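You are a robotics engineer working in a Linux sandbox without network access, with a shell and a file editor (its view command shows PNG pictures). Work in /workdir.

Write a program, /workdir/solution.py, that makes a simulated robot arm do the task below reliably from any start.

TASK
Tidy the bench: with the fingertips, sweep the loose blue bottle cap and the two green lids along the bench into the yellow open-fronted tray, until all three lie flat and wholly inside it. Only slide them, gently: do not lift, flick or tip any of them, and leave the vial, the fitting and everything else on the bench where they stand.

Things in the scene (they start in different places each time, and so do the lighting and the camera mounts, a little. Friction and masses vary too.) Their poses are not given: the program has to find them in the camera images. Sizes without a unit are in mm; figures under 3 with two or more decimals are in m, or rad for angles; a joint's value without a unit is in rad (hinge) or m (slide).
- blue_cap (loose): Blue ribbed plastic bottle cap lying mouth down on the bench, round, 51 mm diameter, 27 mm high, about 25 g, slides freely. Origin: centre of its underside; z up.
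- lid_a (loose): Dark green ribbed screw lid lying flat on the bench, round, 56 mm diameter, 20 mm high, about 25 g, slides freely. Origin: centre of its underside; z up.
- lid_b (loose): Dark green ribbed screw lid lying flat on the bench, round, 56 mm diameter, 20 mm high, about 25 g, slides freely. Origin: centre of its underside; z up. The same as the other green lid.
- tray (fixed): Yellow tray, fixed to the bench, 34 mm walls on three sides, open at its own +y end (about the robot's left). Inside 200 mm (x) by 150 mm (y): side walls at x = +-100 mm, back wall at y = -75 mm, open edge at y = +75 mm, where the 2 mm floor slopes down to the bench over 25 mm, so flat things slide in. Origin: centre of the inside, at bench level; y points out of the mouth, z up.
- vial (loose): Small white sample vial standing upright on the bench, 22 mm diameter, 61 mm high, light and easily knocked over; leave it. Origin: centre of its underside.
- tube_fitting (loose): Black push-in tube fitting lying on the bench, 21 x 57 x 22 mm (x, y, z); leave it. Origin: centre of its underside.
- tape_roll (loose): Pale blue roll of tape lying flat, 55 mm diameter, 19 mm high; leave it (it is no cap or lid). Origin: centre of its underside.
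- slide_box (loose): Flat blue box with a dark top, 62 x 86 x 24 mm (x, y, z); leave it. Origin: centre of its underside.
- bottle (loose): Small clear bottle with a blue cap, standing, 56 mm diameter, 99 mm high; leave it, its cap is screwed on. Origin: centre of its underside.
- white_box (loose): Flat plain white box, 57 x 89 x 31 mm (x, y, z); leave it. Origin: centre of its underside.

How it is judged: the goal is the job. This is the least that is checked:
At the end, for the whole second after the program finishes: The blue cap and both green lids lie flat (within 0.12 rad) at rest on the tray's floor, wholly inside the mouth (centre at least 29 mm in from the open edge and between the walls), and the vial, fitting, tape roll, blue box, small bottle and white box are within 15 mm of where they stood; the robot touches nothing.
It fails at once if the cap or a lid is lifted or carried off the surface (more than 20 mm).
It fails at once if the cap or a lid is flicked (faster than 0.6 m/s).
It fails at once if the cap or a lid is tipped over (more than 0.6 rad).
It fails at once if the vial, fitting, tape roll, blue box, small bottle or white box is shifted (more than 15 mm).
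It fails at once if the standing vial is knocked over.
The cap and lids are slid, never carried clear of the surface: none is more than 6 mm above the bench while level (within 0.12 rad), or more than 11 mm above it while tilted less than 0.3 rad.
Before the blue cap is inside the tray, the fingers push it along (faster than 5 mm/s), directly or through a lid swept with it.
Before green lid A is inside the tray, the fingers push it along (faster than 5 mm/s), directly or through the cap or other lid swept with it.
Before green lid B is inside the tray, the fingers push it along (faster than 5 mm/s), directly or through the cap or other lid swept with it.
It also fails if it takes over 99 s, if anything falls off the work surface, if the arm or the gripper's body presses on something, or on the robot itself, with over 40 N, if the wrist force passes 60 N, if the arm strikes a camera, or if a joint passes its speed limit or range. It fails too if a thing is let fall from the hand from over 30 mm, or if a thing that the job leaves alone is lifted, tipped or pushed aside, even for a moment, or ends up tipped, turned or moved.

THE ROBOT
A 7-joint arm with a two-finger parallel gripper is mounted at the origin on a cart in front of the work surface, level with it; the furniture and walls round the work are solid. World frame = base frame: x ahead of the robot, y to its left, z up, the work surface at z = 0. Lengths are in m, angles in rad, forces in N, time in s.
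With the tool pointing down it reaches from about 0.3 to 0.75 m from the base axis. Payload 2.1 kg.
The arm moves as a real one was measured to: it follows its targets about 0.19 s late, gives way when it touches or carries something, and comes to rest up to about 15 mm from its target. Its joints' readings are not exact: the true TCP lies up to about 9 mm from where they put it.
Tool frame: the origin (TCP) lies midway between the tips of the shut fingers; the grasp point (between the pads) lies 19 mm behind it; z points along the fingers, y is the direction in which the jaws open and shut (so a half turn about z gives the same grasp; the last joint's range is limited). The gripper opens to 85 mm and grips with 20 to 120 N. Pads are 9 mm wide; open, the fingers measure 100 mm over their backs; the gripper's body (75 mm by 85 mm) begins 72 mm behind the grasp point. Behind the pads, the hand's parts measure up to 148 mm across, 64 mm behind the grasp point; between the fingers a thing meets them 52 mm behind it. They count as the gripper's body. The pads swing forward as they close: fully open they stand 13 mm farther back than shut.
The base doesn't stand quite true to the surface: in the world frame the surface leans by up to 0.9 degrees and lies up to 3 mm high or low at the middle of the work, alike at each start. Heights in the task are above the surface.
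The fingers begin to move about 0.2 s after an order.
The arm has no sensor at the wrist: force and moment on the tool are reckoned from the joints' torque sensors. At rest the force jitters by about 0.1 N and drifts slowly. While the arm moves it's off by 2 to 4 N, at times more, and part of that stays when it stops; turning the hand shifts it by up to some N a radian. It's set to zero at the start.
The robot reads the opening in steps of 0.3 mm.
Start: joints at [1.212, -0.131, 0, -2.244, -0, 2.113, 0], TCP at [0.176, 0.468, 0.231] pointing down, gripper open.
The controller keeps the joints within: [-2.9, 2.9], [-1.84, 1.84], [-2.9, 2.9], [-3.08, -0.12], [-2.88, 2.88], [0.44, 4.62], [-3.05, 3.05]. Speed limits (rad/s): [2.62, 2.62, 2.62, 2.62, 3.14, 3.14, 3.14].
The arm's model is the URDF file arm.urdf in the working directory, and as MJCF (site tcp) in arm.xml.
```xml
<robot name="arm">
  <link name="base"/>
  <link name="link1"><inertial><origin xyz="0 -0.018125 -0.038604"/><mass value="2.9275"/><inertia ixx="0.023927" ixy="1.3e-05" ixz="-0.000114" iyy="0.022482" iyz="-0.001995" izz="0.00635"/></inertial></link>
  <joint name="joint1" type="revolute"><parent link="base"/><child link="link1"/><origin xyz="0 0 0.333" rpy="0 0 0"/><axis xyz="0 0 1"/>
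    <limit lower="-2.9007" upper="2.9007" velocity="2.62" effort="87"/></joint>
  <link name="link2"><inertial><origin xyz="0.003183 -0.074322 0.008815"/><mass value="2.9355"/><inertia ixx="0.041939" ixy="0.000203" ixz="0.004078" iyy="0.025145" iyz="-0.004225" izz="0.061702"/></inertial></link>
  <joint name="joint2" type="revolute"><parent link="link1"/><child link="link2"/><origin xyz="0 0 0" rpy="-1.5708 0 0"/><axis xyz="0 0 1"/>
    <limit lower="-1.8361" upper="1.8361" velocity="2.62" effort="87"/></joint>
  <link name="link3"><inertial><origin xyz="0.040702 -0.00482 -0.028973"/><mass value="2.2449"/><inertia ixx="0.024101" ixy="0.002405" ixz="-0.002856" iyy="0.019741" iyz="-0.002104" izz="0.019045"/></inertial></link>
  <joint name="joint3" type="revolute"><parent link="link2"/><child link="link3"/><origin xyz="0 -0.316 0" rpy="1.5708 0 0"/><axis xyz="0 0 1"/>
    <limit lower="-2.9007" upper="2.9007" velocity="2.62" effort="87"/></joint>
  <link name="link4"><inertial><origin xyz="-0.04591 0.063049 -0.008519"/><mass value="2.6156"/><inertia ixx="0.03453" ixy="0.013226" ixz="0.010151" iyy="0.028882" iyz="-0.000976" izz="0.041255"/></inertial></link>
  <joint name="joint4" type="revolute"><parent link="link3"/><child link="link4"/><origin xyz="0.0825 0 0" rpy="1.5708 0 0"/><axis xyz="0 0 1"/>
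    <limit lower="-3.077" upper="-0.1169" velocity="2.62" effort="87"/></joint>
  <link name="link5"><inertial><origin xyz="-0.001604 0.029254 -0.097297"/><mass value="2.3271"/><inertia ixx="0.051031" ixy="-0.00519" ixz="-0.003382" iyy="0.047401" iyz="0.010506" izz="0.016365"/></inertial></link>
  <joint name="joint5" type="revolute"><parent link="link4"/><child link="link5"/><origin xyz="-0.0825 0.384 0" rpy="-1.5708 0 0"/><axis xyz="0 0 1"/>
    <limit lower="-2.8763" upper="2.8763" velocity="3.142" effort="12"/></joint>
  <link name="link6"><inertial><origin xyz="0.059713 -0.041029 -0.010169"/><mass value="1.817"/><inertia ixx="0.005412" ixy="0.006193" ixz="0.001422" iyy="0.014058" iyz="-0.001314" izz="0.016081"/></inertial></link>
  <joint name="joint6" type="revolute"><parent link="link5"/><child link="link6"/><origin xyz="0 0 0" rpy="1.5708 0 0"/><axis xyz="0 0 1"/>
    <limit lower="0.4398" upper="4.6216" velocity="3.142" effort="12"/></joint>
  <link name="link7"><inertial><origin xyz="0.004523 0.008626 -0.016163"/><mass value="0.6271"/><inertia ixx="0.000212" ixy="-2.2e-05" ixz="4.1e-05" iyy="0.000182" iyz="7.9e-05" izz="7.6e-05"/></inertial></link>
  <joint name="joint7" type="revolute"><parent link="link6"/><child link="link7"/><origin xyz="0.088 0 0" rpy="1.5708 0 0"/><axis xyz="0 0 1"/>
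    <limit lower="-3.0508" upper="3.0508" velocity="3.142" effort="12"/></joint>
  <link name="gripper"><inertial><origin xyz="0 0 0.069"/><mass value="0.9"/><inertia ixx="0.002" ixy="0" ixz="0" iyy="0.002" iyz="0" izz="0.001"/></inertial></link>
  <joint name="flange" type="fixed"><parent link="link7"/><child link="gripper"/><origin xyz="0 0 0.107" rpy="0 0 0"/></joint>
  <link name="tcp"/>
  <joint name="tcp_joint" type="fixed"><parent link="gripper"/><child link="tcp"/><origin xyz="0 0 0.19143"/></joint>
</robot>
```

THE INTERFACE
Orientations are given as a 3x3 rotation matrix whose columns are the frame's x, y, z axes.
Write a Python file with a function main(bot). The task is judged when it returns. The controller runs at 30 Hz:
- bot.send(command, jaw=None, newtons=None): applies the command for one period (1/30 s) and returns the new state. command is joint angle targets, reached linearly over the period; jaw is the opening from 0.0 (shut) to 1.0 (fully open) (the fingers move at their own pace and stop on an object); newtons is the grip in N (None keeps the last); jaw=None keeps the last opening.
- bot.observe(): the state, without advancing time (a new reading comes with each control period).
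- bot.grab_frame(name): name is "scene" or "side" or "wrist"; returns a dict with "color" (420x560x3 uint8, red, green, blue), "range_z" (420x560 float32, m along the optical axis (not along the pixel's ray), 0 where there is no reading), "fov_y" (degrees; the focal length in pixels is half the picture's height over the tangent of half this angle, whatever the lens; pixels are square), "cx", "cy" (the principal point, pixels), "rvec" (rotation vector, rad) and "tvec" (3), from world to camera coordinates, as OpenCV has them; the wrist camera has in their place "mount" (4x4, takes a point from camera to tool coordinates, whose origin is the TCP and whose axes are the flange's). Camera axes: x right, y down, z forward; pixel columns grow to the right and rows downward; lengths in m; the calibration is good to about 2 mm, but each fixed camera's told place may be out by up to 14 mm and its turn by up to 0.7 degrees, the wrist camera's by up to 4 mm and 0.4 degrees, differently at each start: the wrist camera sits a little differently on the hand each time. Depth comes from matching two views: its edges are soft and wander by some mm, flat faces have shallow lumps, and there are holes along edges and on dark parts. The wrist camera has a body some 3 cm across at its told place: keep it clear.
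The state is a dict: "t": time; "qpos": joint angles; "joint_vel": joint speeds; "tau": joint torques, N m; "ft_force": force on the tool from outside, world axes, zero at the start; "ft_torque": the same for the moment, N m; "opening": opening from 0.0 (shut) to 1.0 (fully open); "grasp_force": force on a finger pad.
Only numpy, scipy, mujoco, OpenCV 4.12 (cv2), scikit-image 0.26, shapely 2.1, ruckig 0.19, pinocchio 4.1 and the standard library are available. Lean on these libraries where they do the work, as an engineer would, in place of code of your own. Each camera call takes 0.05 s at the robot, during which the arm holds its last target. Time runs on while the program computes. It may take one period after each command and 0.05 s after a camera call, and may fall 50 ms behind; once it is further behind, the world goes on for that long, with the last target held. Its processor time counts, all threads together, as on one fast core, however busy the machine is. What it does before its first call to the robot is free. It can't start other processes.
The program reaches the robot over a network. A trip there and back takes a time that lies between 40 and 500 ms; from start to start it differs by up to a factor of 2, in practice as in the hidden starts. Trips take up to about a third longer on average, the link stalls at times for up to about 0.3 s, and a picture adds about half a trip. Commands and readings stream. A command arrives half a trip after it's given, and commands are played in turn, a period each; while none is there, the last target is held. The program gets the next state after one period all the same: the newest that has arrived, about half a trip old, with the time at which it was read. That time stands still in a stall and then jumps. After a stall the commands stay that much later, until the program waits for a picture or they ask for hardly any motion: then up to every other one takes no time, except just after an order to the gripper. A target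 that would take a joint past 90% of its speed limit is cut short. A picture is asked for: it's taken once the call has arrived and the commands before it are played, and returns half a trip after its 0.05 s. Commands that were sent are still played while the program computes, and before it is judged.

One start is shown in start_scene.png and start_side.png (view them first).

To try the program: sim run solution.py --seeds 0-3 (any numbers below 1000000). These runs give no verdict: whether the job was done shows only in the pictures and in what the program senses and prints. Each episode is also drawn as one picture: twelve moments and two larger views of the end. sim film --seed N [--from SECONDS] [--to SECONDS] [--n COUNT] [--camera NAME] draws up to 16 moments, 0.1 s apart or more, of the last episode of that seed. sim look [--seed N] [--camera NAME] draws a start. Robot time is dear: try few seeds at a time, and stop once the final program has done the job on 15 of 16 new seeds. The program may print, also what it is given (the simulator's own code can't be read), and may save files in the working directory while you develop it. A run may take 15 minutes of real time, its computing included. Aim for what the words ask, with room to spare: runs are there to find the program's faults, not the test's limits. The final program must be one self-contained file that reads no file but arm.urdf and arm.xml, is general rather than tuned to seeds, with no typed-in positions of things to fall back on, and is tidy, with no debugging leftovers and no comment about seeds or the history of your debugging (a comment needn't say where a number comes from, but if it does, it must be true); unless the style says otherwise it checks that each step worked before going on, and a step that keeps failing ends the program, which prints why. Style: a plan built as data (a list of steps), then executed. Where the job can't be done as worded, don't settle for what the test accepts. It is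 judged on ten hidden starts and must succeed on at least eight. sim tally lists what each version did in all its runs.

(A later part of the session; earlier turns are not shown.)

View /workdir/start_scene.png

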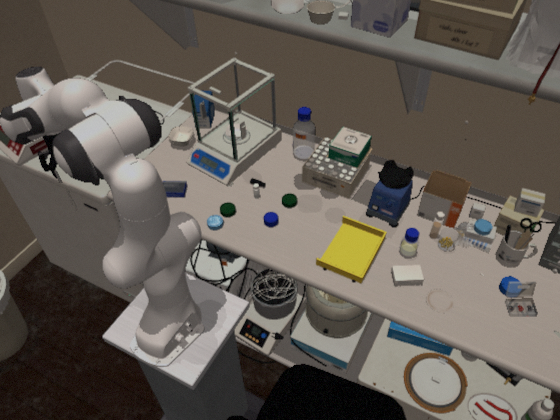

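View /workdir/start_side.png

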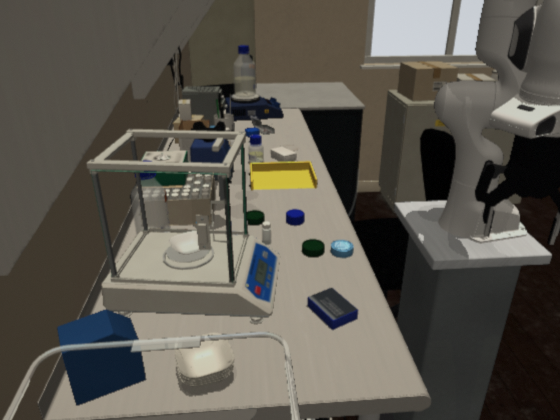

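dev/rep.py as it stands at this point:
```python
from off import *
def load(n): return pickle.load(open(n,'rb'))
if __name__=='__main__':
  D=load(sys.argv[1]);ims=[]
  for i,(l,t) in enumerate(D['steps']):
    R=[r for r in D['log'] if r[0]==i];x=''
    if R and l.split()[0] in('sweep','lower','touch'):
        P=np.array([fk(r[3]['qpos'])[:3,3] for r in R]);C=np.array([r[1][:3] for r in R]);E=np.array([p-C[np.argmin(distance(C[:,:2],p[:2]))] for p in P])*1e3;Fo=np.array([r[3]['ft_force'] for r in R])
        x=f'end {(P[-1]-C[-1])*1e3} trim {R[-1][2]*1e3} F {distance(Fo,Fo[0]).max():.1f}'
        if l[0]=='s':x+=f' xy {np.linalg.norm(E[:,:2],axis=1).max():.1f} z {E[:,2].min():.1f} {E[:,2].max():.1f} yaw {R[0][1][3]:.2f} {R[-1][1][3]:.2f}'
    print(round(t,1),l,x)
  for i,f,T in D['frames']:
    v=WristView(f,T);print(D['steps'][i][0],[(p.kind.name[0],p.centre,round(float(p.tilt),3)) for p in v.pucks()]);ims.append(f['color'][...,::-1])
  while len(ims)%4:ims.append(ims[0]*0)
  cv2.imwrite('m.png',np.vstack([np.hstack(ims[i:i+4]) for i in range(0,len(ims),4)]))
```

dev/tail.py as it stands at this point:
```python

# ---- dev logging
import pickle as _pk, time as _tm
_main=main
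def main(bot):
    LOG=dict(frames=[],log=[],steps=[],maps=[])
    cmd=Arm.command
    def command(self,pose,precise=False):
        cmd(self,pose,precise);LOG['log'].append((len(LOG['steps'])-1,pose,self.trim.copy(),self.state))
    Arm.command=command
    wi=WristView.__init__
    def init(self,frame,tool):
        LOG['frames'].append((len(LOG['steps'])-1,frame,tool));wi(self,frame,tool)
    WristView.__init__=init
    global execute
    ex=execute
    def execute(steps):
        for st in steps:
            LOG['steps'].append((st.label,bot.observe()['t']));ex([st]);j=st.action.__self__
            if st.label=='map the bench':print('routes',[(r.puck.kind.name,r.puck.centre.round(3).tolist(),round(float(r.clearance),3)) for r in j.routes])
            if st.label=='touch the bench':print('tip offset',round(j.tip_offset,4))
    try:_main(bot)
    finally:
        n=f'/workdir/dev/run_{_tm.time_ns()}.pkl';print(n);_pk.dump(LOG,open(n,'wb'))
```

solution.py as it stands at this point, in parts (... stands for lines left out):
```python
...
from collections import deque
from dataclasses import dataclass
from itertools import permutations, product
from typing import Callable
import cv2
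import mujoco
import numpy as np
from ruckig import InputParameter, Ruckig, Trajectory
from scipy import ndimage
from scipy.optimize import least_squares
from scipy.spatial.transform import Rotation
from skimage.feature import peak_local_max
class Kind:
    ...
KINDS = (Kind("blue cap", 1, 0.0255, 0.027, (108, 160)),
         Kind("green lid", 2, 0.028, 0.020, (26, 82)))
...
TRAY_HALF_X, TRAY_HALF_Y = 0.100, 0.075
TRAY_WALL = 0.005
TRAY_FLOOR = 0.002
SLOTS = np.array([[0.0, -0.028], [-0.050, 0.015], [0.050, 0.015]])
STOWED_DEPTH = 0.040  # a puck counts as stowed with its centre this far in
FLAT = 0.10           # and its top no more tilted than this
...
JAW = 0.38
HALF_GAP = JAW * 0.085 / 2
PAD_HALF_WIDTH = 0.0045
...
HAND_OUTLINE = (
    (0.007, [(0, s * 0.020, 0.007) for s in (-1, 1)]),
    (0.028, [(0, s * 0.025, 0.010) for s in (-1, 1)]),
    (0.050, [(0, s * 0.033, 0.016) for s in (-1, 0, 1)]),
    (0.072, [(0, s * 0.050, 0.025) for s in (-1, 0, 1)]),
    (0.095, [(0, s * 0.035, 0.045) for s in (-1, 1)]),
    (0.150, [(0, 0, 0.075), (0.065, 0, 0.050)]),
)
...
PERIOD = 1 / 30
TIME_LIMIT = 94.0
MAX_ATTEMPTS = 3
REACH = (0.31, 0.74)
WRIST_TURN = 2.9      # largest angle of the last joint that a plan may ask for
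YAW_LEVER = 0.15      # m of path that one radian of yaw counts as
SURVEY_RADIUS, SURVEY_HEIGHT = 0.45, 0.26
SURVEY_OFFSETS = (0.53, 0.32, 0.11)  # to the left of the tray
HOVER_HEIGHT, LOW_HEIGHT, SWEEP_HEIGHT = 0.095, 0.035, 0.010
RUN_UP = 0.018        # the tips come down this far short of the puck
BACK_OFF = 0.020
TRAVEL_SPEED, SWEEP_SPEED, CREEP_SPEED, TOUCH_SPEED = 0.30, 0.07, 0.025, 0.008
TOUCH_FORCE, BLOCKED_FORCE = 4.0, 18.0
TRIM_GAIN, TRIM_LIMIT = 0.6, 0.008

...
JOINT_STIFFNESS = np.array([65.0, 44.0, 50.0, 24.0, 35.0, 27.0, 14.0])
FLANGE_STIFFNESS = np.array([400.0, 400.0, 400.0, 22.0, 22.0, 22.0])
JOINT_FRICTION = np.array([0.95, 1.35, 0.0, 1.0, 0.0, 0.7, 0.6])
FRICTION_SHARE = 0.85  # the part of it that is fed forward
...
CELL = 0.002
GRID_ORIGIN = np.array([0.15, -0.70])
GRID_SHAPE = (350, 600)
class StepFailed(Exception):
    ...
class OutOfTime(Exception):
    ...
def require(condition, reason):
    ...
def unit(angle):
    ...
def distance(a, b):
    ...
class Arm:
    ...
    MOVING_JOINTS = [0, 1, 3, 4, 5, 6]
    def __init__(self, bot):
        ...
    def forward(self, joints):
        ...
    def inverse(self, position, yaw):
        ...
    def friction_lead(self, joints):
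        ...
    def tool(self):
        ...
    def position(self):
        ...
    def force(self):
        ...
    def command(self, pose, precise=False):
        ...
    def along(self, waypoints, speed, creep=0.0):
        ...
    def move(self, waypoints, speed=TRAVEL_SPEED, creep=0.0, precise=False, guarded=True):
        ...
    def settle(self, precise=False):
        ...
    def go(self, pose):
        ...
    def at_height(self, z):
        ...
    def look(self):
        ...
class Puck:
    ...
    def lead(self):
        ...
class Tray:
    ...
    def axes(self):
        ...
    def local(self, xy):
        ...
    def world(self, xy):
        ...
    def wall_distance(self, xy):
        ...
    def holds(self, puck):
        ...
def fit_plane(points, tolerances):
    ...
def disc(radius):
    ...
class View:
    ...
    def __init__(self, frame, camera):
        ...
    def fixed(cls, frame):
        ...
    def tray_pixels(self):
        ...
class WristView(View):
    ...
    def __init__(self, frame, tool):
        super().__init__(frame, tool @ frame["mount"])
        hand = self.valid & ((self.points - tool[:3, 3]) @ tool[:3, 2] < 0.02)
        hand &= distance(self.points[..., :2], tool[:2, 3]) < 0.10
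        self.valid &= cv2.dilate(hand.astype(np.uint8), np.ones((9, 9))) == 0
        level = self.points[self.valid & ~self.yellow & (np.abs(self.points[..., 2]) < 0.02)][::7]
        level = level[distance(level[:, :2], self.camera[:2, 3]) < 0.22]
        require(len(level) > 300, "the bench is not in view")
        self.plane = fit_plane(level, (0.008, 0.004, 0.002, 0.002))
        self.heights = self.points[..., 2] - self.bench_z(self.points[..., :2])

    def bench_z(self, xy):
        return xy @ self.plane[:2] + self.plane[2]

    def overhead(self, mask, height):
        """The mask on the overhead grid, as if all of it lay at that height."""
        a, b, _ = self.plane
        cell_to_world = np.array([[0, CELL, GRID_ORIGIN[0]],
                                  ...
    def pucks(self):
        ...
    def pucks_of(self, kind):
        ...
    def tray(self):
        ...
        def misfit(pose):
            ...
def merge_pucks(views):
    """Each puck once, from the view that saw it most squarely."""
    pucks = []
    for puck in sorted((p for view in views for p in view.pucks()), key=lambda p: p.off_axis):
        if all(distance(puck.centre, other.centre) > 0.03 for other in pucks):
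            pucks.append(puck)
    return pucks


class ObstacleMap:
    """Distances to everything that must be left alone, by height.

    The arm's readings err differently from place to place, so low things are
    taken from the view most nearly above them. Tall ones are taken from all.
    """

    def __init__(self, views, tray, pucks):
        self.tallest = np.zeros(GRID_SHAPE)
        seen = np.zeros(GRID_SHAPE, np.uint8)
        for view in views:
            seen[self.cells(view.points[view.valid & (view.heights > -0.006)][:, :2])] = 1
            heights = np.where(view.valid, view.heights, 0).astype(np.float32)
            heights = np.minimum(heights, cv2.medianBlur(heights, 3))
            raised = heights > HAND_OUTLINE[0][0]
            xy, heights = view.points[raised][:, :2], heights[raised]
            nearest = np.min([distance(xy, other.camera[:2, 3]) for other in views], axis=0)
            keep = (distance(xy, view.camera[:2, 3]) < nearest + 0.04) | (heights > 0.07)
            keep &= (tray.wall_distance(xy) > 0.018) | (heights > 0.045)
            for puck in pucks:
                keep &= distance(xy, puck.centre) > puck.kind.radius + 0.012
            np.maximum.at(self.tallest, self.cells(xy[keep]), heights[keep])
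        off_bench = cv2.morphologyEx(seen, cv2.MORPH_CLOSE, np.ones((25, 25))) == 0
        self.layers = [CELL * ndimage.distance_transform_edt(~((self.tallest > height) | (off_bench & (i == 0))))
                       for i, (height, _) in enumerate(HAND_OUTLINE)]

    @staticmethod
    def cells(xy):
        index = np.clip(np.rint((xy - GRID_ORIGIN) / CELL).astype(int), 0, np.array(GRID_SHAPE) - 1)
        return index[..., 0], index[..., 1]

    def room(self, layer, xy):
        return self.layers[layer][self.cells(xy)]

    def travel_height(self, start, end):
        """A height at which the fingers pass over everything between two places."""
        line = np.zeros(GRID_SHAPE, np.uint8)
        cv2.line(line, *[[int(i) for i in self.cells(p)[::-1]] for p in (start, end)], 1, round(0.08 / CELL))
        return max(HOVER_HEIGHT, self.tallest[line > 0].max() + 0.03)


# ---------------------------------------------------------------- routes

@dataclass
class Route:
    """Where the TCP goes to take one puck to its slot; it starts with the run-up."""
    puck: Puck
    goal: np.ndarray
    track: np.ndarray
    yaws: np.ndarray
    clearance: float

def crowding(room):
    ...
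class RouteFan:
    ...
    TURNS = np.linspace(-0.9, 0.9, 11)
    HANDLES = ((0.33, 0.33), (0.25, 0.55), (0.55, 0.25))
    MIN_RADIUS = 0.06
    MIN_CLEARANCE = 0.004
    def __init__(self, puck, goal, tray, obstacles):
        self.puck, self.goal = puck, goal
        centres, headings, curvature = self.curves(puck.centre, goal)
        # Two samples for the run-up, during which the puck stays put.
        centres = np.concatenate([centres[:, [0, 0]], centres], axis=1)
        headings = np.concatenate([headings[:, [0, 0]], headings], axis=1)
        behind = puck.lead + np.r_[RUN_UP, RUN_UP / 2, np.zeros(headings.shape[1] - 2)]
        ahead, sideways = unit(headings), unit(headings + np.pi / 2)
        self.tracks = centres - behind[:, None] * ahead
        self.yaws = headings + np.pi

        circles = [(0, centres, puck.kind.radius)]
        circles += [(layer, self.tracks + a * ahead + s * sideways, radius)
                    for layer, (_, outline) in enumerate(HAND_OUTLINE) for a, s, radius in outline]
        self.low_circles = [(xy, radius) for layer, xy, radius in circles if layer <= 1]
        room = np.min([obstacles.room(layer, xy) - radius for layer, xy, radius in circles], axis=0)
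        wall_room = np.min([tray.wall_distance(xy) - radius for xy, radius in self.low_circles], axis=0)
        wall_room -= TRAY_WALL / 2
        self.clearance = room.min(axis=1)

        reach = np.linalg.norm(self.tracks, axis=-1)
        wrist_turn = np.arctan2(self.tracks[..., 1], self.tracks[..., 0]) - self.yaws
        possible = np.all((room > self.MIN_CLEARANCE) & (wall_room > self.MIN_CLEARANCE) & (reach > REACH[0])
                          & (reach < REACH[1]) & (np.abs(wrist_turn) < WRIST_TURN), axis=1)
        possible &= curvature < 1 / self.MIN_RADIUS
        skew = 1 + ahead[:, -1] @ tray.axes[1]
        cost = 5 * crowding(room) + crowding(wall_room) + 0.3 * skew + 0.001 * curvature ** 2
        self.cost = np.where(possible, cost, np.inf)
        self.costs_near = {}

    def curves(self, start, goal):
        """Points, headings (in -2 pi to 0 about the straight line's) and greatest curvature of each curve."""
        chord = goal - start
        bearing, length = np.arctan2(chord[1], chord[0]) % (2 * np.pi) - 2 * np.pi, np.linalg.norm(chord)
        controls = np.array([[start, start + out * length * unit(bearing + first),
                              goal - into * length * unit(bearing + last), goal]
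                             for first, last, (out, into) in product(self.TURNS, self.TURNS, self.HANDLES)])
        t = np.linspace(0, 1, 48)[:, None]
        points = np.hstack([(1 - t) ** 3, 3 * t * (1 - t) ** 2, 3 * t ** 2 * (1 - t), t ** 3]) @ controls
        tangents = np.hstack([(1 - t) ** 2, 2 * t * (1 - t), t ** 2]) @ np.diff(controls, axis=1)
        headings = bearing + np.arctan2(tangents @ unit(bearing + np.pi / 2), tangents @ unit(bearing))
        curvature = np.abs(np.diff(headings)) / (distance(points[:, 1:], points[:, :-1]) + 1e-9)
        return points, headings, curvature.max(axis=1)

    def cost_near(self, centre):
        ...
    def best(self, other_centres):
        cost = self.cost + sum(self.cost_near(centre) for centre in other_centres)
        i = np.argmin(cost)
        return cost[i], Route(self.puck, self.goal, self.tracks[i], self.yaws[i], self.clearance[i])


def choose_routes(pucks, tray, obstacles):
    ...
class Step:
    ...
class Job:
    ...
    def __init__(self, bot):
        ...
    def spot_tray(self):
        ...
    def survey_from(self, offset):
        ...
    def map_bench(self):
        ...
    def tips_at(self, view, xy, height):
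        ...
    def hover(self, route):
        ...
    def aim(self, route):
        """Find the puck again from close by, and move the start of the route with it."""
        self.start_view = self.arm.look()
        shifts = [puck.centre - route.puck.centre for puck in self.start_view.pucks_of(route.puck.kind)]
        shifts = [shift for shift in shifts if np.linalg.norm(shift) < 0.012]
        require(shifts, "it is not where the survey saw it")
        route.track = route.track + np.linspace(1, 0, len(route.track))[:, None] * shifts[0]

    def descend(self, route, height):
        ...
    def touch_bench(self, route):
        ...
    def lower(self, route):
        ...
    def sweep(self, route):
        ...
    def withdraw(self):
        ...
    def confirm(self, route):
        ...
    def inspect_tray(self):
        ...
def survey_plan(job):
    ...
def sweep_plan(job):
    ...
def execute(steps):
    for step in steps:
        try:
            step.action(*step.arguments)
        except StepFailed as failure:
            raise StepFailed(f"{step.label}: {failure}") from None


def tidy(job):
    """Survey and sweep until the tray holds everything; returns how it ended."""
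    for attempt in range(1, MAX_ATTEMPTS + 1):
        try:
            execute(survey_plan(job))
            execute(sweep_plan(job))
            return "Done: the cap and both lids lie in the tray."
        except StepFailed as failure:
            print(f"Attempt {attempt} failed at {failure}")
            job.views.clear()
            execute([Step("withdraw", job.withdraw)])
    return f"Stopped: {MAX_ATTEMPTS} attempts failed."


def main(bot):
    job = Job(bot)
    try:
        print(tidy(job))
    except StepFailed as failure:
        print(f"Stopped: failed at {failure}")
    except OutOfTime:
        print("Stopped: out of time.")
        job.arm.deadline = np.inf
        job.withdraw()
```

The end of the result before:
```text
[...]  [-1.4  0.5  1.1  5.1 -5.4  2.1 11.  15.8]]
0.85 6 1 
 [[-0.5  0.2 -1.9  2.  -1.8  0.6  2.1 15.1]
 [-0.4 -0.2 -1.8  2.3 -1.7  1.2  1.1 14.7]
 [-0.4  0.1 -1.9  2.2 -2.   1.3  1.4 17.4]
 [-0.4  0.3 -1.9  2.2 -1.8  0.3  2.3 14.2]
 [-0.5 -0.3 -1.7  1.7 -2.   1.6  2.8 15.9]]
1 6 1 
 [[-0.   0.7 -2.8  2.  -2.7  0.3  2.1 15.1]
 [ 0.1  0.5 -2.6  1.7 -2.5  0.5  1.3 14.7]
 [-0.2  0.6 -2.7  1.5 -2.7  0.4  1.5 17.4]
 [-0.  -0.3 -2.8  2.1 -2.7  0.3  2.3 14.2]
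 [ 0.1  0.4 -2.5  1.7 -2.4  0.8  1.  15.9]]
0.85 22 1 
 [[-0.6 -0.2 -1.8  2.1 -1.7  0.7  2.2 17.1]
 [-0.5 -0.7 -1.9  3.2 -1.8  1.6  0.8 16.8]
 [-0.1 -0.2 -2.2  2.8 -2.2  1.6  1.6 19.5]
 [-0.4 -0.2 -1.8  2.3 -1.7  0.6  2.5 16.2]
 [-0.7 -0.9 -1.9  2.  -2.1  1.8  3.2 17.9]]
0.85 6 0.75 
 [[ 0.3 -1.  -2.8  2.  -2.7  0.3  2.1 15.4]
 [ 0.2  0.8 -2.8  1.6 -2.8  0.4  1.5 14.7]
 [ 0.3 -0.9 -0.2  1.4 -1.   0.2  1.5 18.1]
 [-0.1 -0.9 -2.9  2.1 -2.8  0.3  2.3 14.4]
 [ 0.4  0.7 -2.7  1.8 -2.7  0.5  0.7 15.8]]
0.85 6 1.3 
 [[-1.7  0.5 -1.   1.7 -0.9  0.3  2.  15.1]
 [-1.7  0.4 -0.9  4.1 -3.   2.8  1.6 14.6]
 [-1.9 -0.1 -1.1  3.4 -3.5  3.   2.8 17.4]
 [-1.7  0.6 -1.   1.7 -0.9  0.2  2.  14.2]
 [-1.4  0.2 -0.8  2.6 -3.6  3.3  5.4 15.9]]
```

```bash
cd /workdir; sed -i 's/SURVEY_OFFSETS = (0.53, 0.32, 0.11)/SURVEY_OFFSETS = (0.53, 0.30, 0.07)/; s/np.linalg.norm(shift) < 0.012/np.linalg.norm(shift) < 0.018/' solution.py
python - <<'E'
s=open('dev/tail.py').read()
s=s.replace("    try:_main(bot)\n","    LOG['a']=bot.grab_frame('side')['color']\n    try:_main(bot);LOG['b']=bot.grab_frame('side')['color']\n")
open('dev/tail.py','w').write(s)
E
mkdir dev/old; mv dev/run_* dev/old; cat solution.py dev/tail.py > dev/logged.py; sim run dev/logged.py --seeds 1,3,4,6; for f in dev/run_*; do echo $f; python dev/rep.py $f | grep -E 'trim'; done
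cat > dev/ab.py <<'E'
from rep import *
o=[]
for n in sorted(glob.glob('dev/run_*')):
    D=load(n);a,b=[cv2.resize(D[k][130:340,190:410,::-1],None,fx=2,fy=2) for k in'ab'];o.append(np.vstack([a,b,cv2.convertScaleAbs(cv2.absdiff(a,b),alpha=3)]))
cv2.imwrite('m2.png',np.hstack(o))
E
python dev/ab.py
```

View /workdir/m2.png

```text
seed 1: ran (61.63 s, 1.5 s of it while the program computed)
  peaks (forces smoothed over 0.04 s; joint_speed as a share of its limit): {'wrist_N': 6.98, 'joint_speed': 0.55}
  printed:
    routes [('blue cap', [0.469, -0.089], 0.073), ('green lid', [0.59, -0.121], 0.029), ('green lid', [0.458, 0.104], 0.021)]
    tip offset 0.0001
    blue cap: 104 mm in from the open edge, tilt 0.00 rad
    green lid: 59 mm in from the open edge, tilt 0.00 rad
    green lid: 58 mm in from the open edge, tilt 0.00 rad
    Done: the cap and both lids lie in the tray.
    /workdir/dev/run_1799216294120351719.pkl
seed 3: ran (62.91 s, 1.72 s of it while the program computed)
  peaks (forces smoothed over 0.04 s; joint_speed as a share of its limit): {'wrist_N': 4.47, 'joint_speed': 0.59}
  printed:
    routes [('green lid', [0.455, -0.091], 0.087), ('blue cap', [0.459, 0.09], 0.034), ('green lid', [0.595, -0.119], 0.023)]
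    tip offset -0.0002
    blue cap: 60 mm in from the open edge, tilt 0.00 rad
    green lid: 103 mm in from the open edge, tilt 0.01 rad
    green lid: 60 mm in from the open edge, tilt 0.00 rad
    Done: the cap and both lids lie in the tray.
    /workdir/dev/run_1799216296805949877.pkl
seed 4: ran (62.49 s, 1.33 s of it while the program computed)
  peaks (forces smoothed over 0.04 s; joint_speed as a share of its limit): {'wrist_N': 4.88, 'joint_speed': 0.56}
  printed:
    routes [('blue cap', [0.48, -0.095], 0.069), ('green lid', [0.459, 0.1], 0.032), ('green lid', [0.602, -0.093], 0.013)]
    tip offset 0.0036
    blue cap: 105 mm in from the open edge, tilt 0.01 rad
    green lid: 60 mm in from the open edge, tilt 0.01 rad
    green lid: 61 mm in from the open edge, tilt 0.00 rad
    Done: the cap and both lids lie in the tray.
    /workdir/dev/run_1799216298564158913.pkl
seed 6: ran (62.75 s, 1.23 s of it while the program computed)
  peaks (forces smoothed over 0.04 s; joint_speed as a share of its limit): {'wrist_N': 3.99, 'joint_speed': 0.57}
  printed:
    routes [('green lid', [0.498, -0.077], 0.06), ('green lid', [0.441, 0.11], 0.011), ('blue cap', [0.592, -0.117], 0.023)]
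    tip offset -0.0006
    blue cap: 61 mm in from the open edge, tilt 0.00 rad
    green lid: 59 mm in from the open edge, tilt 0.00 rad
    green lid: 103 mm in from the open edge, tilt 0.00 rad
    Done: the cap and both lids lie in the tray.
    /workdir/dev/run_1799216297165833773.pkl
seed 1 drawn, picture: /workdir/pics/film_8_1.png
seed 3 drawn, picture: /workdir/pics/film_8_3.png
seed 4 drawn, picture: /workdir/pics/film_8_4.png
seed 6 drawn, picture: /workdir/pics/film_8_6.png
4 run
dev/run_1799216294120351719.pkl
10.8 touch the bench end [ 1.0837 -0.1808 -1.4352] trim [ 0.0009 -0.0011  0.0003] F 7.8
17.2 lower behind the blue cap end [-1.002   0.034  -1.8571] trim [0.6897 0.0104 0.1799] F 2.0
19.0 sweep the blue cap end [ 0.7531  1.1162 -0.9795] trim [ 0.8121 -0.3554  0.2872] F 3.7 xy 1.2 z -1.8 0.9 yaw 1.63 1.63
29.8 lower behind the green lid end [-0.4512 -0.0772 -1.5673] trim [ 0.9052 -1.0187  0.1746] F 1.9
32.7 sweep the green lid end [0.6869 2.6875 1.1674] trim [0.5833 1.1192 2.0756] F 7.5 xy 1.6 z -3.9 2.8 yaw 0.12 1.56
45.0 lower behind the green lid end [-0.0699 -0.0386 -1.6191] trim [ 1.1529 -0.2742  0.231 ] F 2.0
47.8 sweep the green lid end [ 0.4594  1.9054 -1.1632] trim [ 0.5062 -0.0579  0.355 ] F 3.9 xy 1.3 z -2.6 1.9 yaw 1.56 1.92
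dev/run_1799216296805949877.pkl
11.1 touch the bench end [ 1.2268 -0.0866 -1.4134] trim [ 0.0039 -0.003   0.0017] F 4.8
16.7 lower behind the green lid end [-0.9118  0.1466 -1.6522] trim [ 0.5952 -0.1079  0.35  ] F 3.0
18.5 sweep the green lid end [ 0.9452  1.2817 -0.876 ] trim [ 0.7398 -0.6815  0.3344] F 3.6 xy 1.2 z -1.6 0.7 yaw 1.58 1.58
30.1 lower behind the blue cap end [-0.0463 -0.0057 -1.444 ] trim [ 1.0297 -0.4175  0.3404] F 2.3
32.9 sweep the blue cap end [ 0.3774  2.1563 -1.4512] trim [ 0.5242 -0.1329  0.1143] F 2.8 xy 1.3 z -2.7 2.1 yaw 1.32 1.86
46.5 lower behind the green lid end [-0.2497  0.1699 -1.3774] trim [ 0.9102 -1.4562  0.3298] F 1.8
49.4 sweep the green lid end [0.9015 2.3504 0.365 ] trim [0.3526 0.5393 1.4717] F 2.7 xy 1.4 z -3.8 2.8 yaw -0.03 1.41
dev/run_1799216297165833773.pkl
10.7 touch the bench end [ 1.4035 -0.1196 -1.3931] trim [ 0.003  -0.004   0.0008] F 3.6
16.4 lower behind the green lid end [-1.0552  0.0446 -1.8788] trim [ 0.5801 -0.0084  0.1937] F 1.3
18.4 sweep the green lid end [ 0.9257  1.0079 -0.6502] trim [ 0.7769 -0.7958  0.3527] F 2.5 xy 1.3 z -1.8 0.9 yaw 1.49 1.49
30.4 lower behind the green lid end [ 0.0348 -0.0675 -1.5599] trim [ 1.337  -0.1128  0.2804] F 2.7
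33.3 sweep the green lid end [ 0.711   1.4778 -1.0007] trim [ 0.8092 -0.7076  0.1876] F 2.1 xy 1.3 z -2.2 1.5 yaw 1.76 1.76
47.1 lower behind the blue cap end [-0.3074  0.0234 -1.5721] trim [ 0.9284 -1.2268  0.1777] F 2.4
49.9 sweep the blue cap end [0.7903 2.3819 0.9931] trim [0.2115 0.2744 1.7016] F 5.4 xy 1.8 z -3.8 3.1 yaw 0.19 1.45
dev/run_1799216298564158913.pkl
10.8 touch the bench end [ 0.8621  0.2653 -1.7125] trim [ 0.0114 -0.0135  0.0041] F 5.3
16.0 lower behind the blue cap end [-1.0975  0.4912 -1.7842] trim [ 0.6582 -0.5265  0.3238] F 1.3
18.0 sweep the blue cap end [ 0.9711  0.1689 -0.7078] trim [ 0.84   -1.4239  0.3945] F 3.1 xy 1.2 z -1.7 0.6 yaw 1.78 1.42
29.5 lower behind the green lid end [-0.0183 -0.0524 -1.4812] trim [ 1.0702 -0.2908  0.312 ] F 1.8
32.3 sweep the green lid end [ 1.2108  0.5784 -1.0938] trim [ 1.0933 -1.5985  0.217 ] F 3.7 xy 1.3 z -2.7 2.1 yaw 1.40 1.58
46.2 lower behind the green lid end [-0.3318  0.1104 -1.1177] trim [ 0.9731 -1.2202  0.5501] F 2.0
49.1 sweep the green lid end [1.059  3.0087 0.4468] trim [0.3793 1.1467 1.4868] F 4.0 xy 1.4 z -3.7 2.9 yaw 0.05 1.31
```

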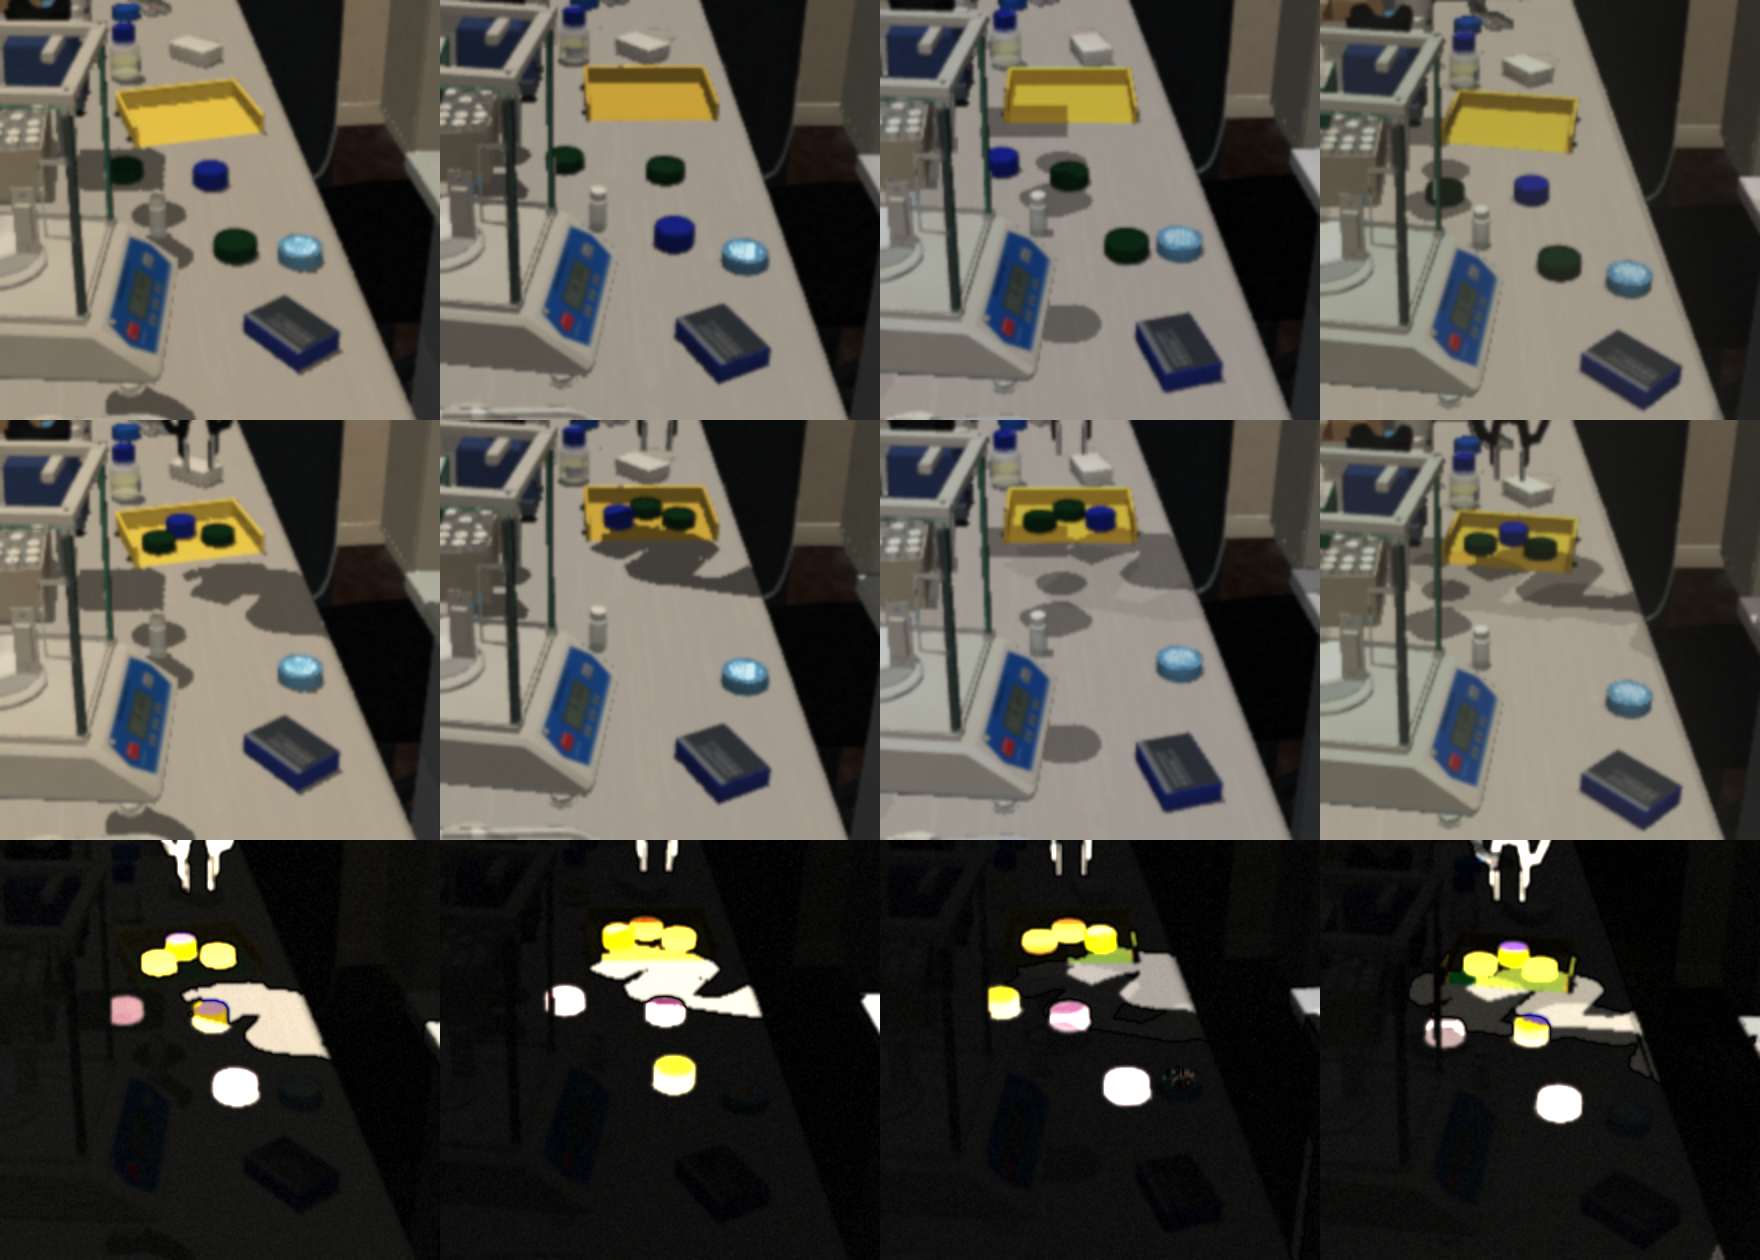

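```bash
cd /workdir; cat > dev/maps.py <<'E'
from rep import *
o=[]
for n in sorted(glob.glob('dev/run_*')):
    V=[WristView(f,T) for i,f,T in load(n)['frames'][:3]];tray=V[2].tray();P=merge_pucks(V);ob=ObstacleMap(V,tray,P);R=choose_routes(P,tray,ob);o.append(draw(ob,tray,P,R));print([round(r.clearance,3) for r in R])
cv2.imwrite('m.png',np.vstack([np.hstack(o[i:i+2]) for i in range(0,len(o)-1,2)]))
E
python dev/maps.py; sim film --seed 6 --from 31 --to 37 --n 12 --camera wrist
```

View /workdir/m.png

```text
[np.float64(0.073), np.float64(0.029), np.float64(0.021)]
[np.float64(0.087), np.float64(0.034), np.float64(0.023)]
[np.float64(0.06), np.float64(0.011), np.float64(0.023)]
[np.float64(0.069), np.float64(0.032), np.float64(0.013)]
picture: /workdir/pics/part_0_6.png
```

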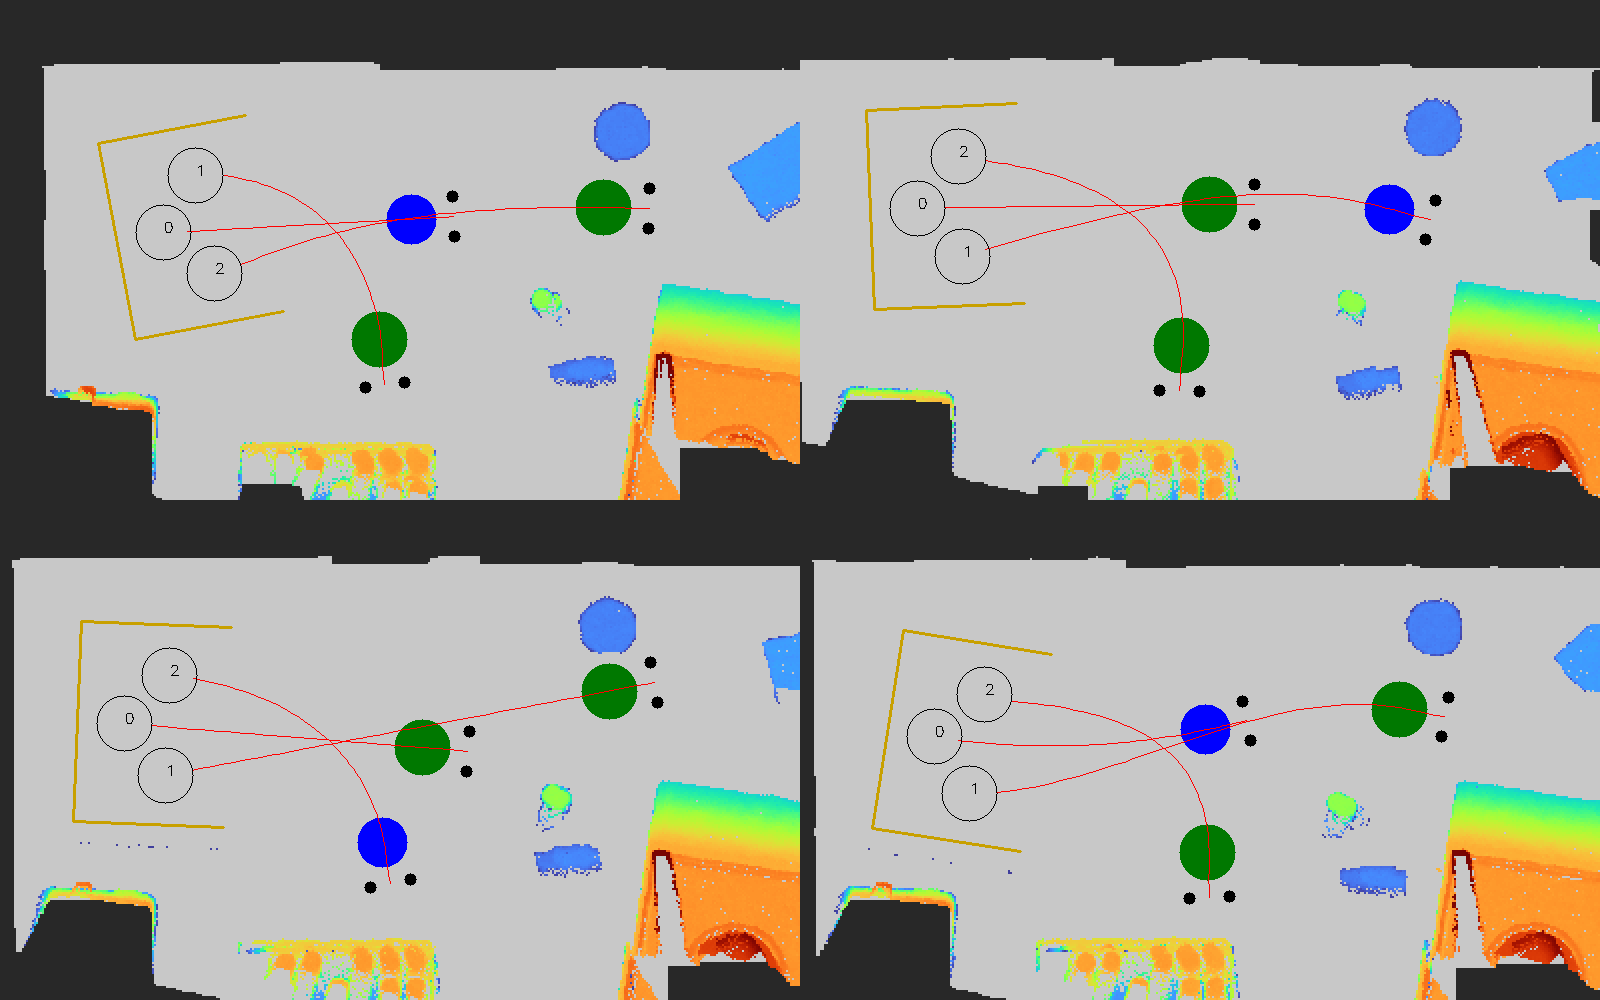

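View /workdir/pics/part_0_6.png

```bash
cd /workdir; cat > dev/a4.py <<'E'
from rep import *
for n in sorted(glob.glob('dev/run_*')):
    D=load(n);f=D['frames'][1][1];z=f['range_z'];v=View(f,f['mount']);p=v.points[v.valid&(z<.2)]
    p=p[(p[:,2]>-.045)&(p[:,2]<-.015)&(abs(p[:,1])<.04)&(p[:,0]<.012)]
    # silhouette gap
    l=np.percentile(p[p[:,1]<0,1],98);r=np.percentile(p[p[:,1]>0,1],2);print(len(p),l,r,(l+r)/2,np.median(p[:,0]),f['mount'][:3,3])
    for i,f,T in D['frames'][:1]:
        v=WristView(f,T);K=Kind('tape',1,.0275,.019,(86,106));print([p.centre for p in v.pucks_of(K)],[p.centre for p in v.pucks()])
    for j,(i,f,T) in enumerate(D['frames']):
        if D['steps'][i][0].startswith('confirm'):
            v=WristView(f,T);p=min(v.pucks(),key=lambda p:abs(((np.r_[p.centre,.02]-T[:3,3])@T[:3,:3])[1]));print('   puck in tool',(np.r_[p.centre,.02]-T[:3,3])@T[:3,:3])
E
python dev/a4.py
```

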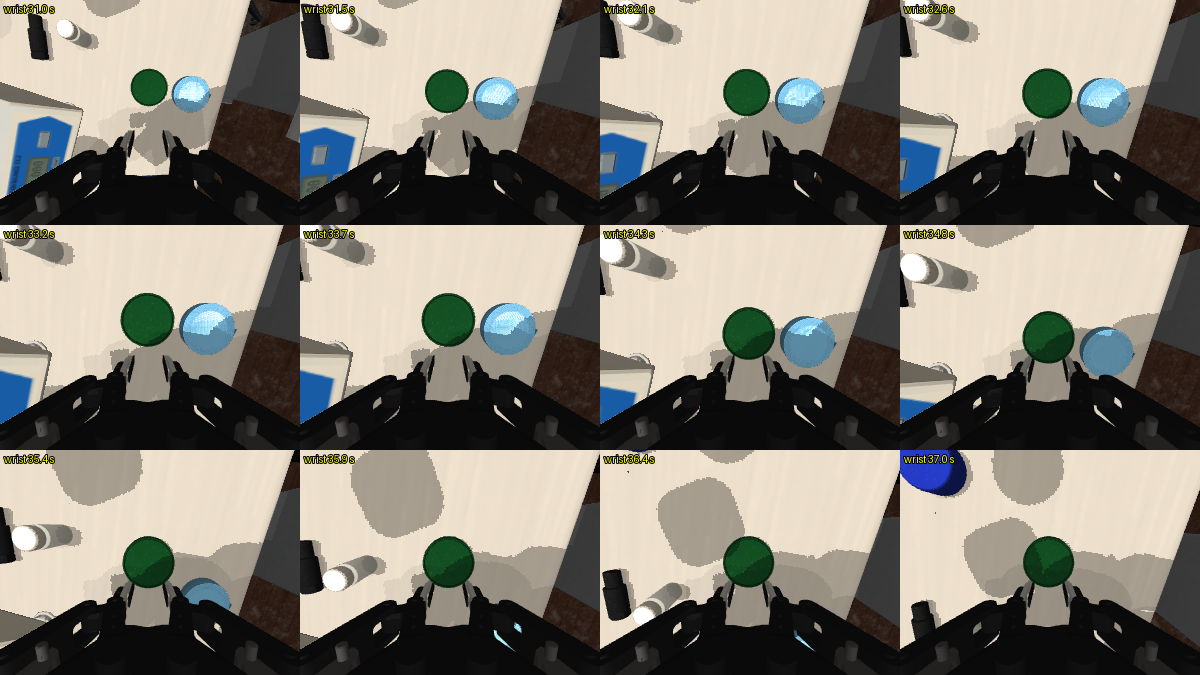

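```text
1437 -0.014839235462928368 0.0172890882743906 0.0012249264057311166 -0.0037036251075130006 [-0.0648 -0.0039 -0.17  ]
[array([0.3809, 0.1222])] [array([0.4577, 0.1037])]
   puck in tool [-0.0438  0.0011  0.0749]
   puck in tool [-0.0435  0.0009  0.0751]
   puck in tool [-0.0445  0.001   0.0747]
1355 -0.017748100183703222 0.014626325643141926 -0.001560887270280648 -0.004697343691313992 [-0.0648 -0.0039 -0.1701]
[array([0.3777, 0.1322])] [array([0.4595, 0.0895])]
   puck in tool [-0.0472 -0.0019  0.0749]
   puck in tool [-0.0443 -0.0016  0.0747]
   puck in tool [-0.0457 -0.0021  0.0751]
1264 -0.018926004392635837 0.013748359669379713 -0.002588822361628062 -0.004835303242702014 [-0.0648 -0.0039 -0.17  ]
[array([0.3768, 0.1075])] [array([0.4411, 0.1096])]
   puck in tool [-0.047  -0.0029  0.075 ]
   puck in tool [-0.0467 -0.0031  0.0746]
   puck in tool [-0.0432 -0.0033  0.0751]
1359 -0.01768630044692742 0.014692095769060618 -0.0014971023389334015 -0.006422030535997679 [-0.0648 -0.0039 -0.17  ]
[array([0.3768, 0.1342])] [array([0.4592, 0.1   ])]
   puck in tool [-0.046  -0.0022  0.075 ]
   puck in tool [-0.0493 -0.0008  0.0749]
   puck in tool [-0.0461 -0.0018  0.0752]
```

```bash
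cd /workdir; python - <<'E'
s=open('solution.py').read()
def rep(a,b):
    global s
    assert s.count(a)==1,a
    s=s.replace(a,b)
rep('''        hand = self.valid & ((self.points - tool[:3, 3]) @ tool[:3, 2] < 0.02)
        hand &= distance(self.points[..., :2], tool[:2, 3]) < 0.10
''','''        in_tool = (self.points - tool[:3, 3]) @ tool[:3, :3]
        hand = self.valid & (in_tool[..., 2] < 0.02) & (np.hypot(in_tool[..., 0], in_tool[..., 1]) < 0.10)
        mount_error = self.gap_middle(in_tool[hand]) * tool[:3, 1]
        self.points -= mount_error
        self.camera[:3, 3] -= mount_error
''')
rep('''    def bench_z(self, xy):
''','''    @staticmethod
    def gap_middle(hand):
        """Where the middle of the gap between the pads appears, along the tool's y."""
        x, y, z = hand.T
        pads = y[(np.abs(x) < 0.015) & (np.abs(y) < 0.04) & (np.abs(z + 0.03) < 0.015)]
        left, right = pads[pads < 0], pads[pads > 0]
        require(min(len(left), len(right)) > 50, "the fingertips are not in view")
        return np.clip((np.percentile(left, 98) + np.percentile(right, 2)) / 2, -0.005, 0.005)

    def bench_z(self, xy):
''')
rep("(tray.wall_distance(xy) > 0.018)","(tray.wall_distance(xy) > 0.028)")
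rep("0.095, 0.035, 0.010","0.095, 0.035, 0.011")
rep("    clearance: float\n","")
rep("        self.clearance = room.min(axis=1)\n","")
rep(", self.yaws[i], self.clearance[i])",", self.yaws[i])")
rep('"""Points, headings (in -2 pi to 0 about the straight line\'s) and greatest curvature of each curve."""','"""The points, headings and greatest curvature of each curve."""')
rep('''        chord = goal - start
        bearing, length = np.arctan2(chord[1], chord[0]) % (2 * np.pi) - 2 * np.pi, np.linalg.norm(chord)
''','''        length = distance(start, goal)
        bearing = np.arctan2(start[1] - goal[1], start[0] - goal[0]) - np.pi  # so that the yaw is within +-pi
''')
a=s.index('def tidy(job)')
s=s[:a]+'''def tidy(job):
    """Survey and sweep until the tray holds everything; returns how it ended."""
    for attempt in range(1, MAX_ATTEMPTS + 1):
        try:
            execute(survey_plan(job))
            execute(sweep_plan(job))
            return "Done: the cap and both lids lie in the tray."
        except StepFailed as failure:
            print(f"Attempt {attempt} failed at {failure}")
            job.views.clear()
            execute([Step("withdraw", job.withdraw)])
    return f"Stopped: {MAX_ATTEMPTS} attempts failed."


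def main(bot):
    job = Job(bot)
    try:
        try:
            print(tidy(job))
        except OutOfTime:
            print("Stopped: out of time.")
            job.arm.deadline = np.inf
            execute([Step("withdraw", job.withdraw)])
    except StepFailed as failure:
        print(f"Stopped: failed at {failure}")
'''
open('solution.py','w').write(s)
t=open('dev/tail.py').read().replace(",round(float(r.clearance),3)","");open('dev/tail.py','w').write(t)
E
python dev/a4.py | grep tool
cat > dev/inject.py <<'E'
_sw=Job.sweep;_n=[0]
def sweep(self,route):
    _n[0]+=1
    if _n[0]==2:
        k=int(np.argmax(self.tray.local(route.track)[:,1]<.10));route.track=route.track[:k];route.yaws=route.yaws[:k]
    _sw(self,route)
Job.sweep=sweep
E
mv dev/run_* dev/old; cat solution.py dev/inject.py dev/tail.py > dev/faulty.py; sim run dev/faulty.py --seeds 7; python dev/rep.py dev/run_* | grep -v '\[('
```

```text
   puck in tool [-0.0437 -0.0001  0.0749]
   puck in tool [-0.0436 -0.0002  0.0751]
   puck in tool [-0.0446 -0.0004  0.0747]
   puck in tool [-0.047  -0.0004  0.0749]
   puck in tool [-0.0443 -0.0001  0.0747]
   puck in tool [-0.0458 -0.0003  0.0751]
   puck in tool [-0.047  -0.0001  0.075 ]
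   puck in tool [-0.0465 -0.0003  0.0746]
   puck in tool [-0.0433 -0.0007  0.0751]
   puck in tool [-0.0461 -0.0006  0.075 ]
   puck in tool [-0.0493  0.0004  0.0749]
   puck in tool [-0.0463 -0.0005  0.0752]
seed 7: ran (80.07 s, 1.52 s of it while the program computed)
  peaks (forces smoothed over 0.04 s; joint_speed as a share of its limit): {'wrist_N': 7.52, 'joint_speed': 0.6}
  printed:
    routes [('green lid', [0.466, -0.063]), ('blue cap', [0.453, 0.085]), ('green lid', [0.599, -0.095])]
    tip offset -0.0009
    Attempt 1 failed at confirm the blue cap: it is not in its place in the tray
    routes [('blue cap', [0.513, -0.24]), ('green lid', [0.599, -0.095])]
    blue cap: 60 mm in from the open edge, tilt 0.00 rad
    green lid: 59 mm in from the open edge, tilt 0.01 rad
    green lid: 101 mm in from the open edge, tilt 0.00 rad
    Done: the cap and both lids lie in the tray.
    /workdir/dev/run_1799216563383043371.pkl
seed 7 drawn, picture: /workdir/pics/film_9_7.png
1 run
0.2 spot the tray 
0.4 survey the bench 
2.8 survey the bench 
5.0 survey the bench 
7.2 map the bench 
7.8 hover behind the green lid 
10.0 aim at the green lid 
10.2 touch the bench end [ 1.1296 -0.0963 -1.3817] trim [ 0.0006 -0.0003  0.0002] F 6.5
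17.1 lower behind the green lid end [-0.9302 -0.0012 -1.8558] trim [0.7678 0.0248 0.2445] F 2.3
19.0 sweep the green lid end [ 0.905   1.401  -0.5631] trim [ 0.7383 -0.0504  0.488 ] F 3.0 xy 1.2 z -1.8 0.5 yaw 1.79 1.43
24.9 withdraw from the green lid 
27.3 confirm the green lid 
27.6 hover behind the blue cap 
30.1 aim at the blue cap 
30.4 lower behind the blue cap end [ 0.0063  0.0323 -1.4456] trim [ 1.0967 -0.4072  0.3619] F 2.1
33.2 sweep the blue cap end [ 0.7849  0.7862 -0.7718] trim [ 0.7838 -0.8558  0.4892] F 2.2 xy 1.2 z -2.6 2.0 yaw 1.41 1.86
39.9 withdraw from the blue cap 
42.3 confirm the blue cap 
42.6 withdraw 
43.0 survey the bench 
46.2 survey the bench 
48.3 survey the bench 
50.5 map the bench 
50.9 hover behind the blue cap 
52.8 aim at the blue cap 
53.1 lower behind the blue cap end [-0.3807  0.0311 -1.6251] trim [ 1.8373 -0.6677  0.6511] F 2.6
55.9 sweep the blue cap end [ 0.6748 -0.2206 -0.6485] trim [ 1.4862 -1.0756  0.6635] F 1.8 xy 1.5 z -1.6 1.1 yaw 1.85 1.85
58.8 withdraw from the blue cap 
61.1 confirm the blue cap 
61.4 hover behind the green lid 
63.8 aim at the green lid 
64.1 lower behind the green lid end [-0.2958 -0.11   -1.2241] trim [ 1.0885 -0.734   0.4819] F 1.6
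66.9 sweep the green lid end [1.0621 2.9994 1.0739] trim [0.5039 1.5548 1.8392] F 4.3 xy 1.5 z -3.7 3.0 yaw -0.03 1.23
74.1 withdraw from the green lid 
76.5 confirm the green lid 
76.7 inspect the tray 
survey the bench []
survey the bench []
```

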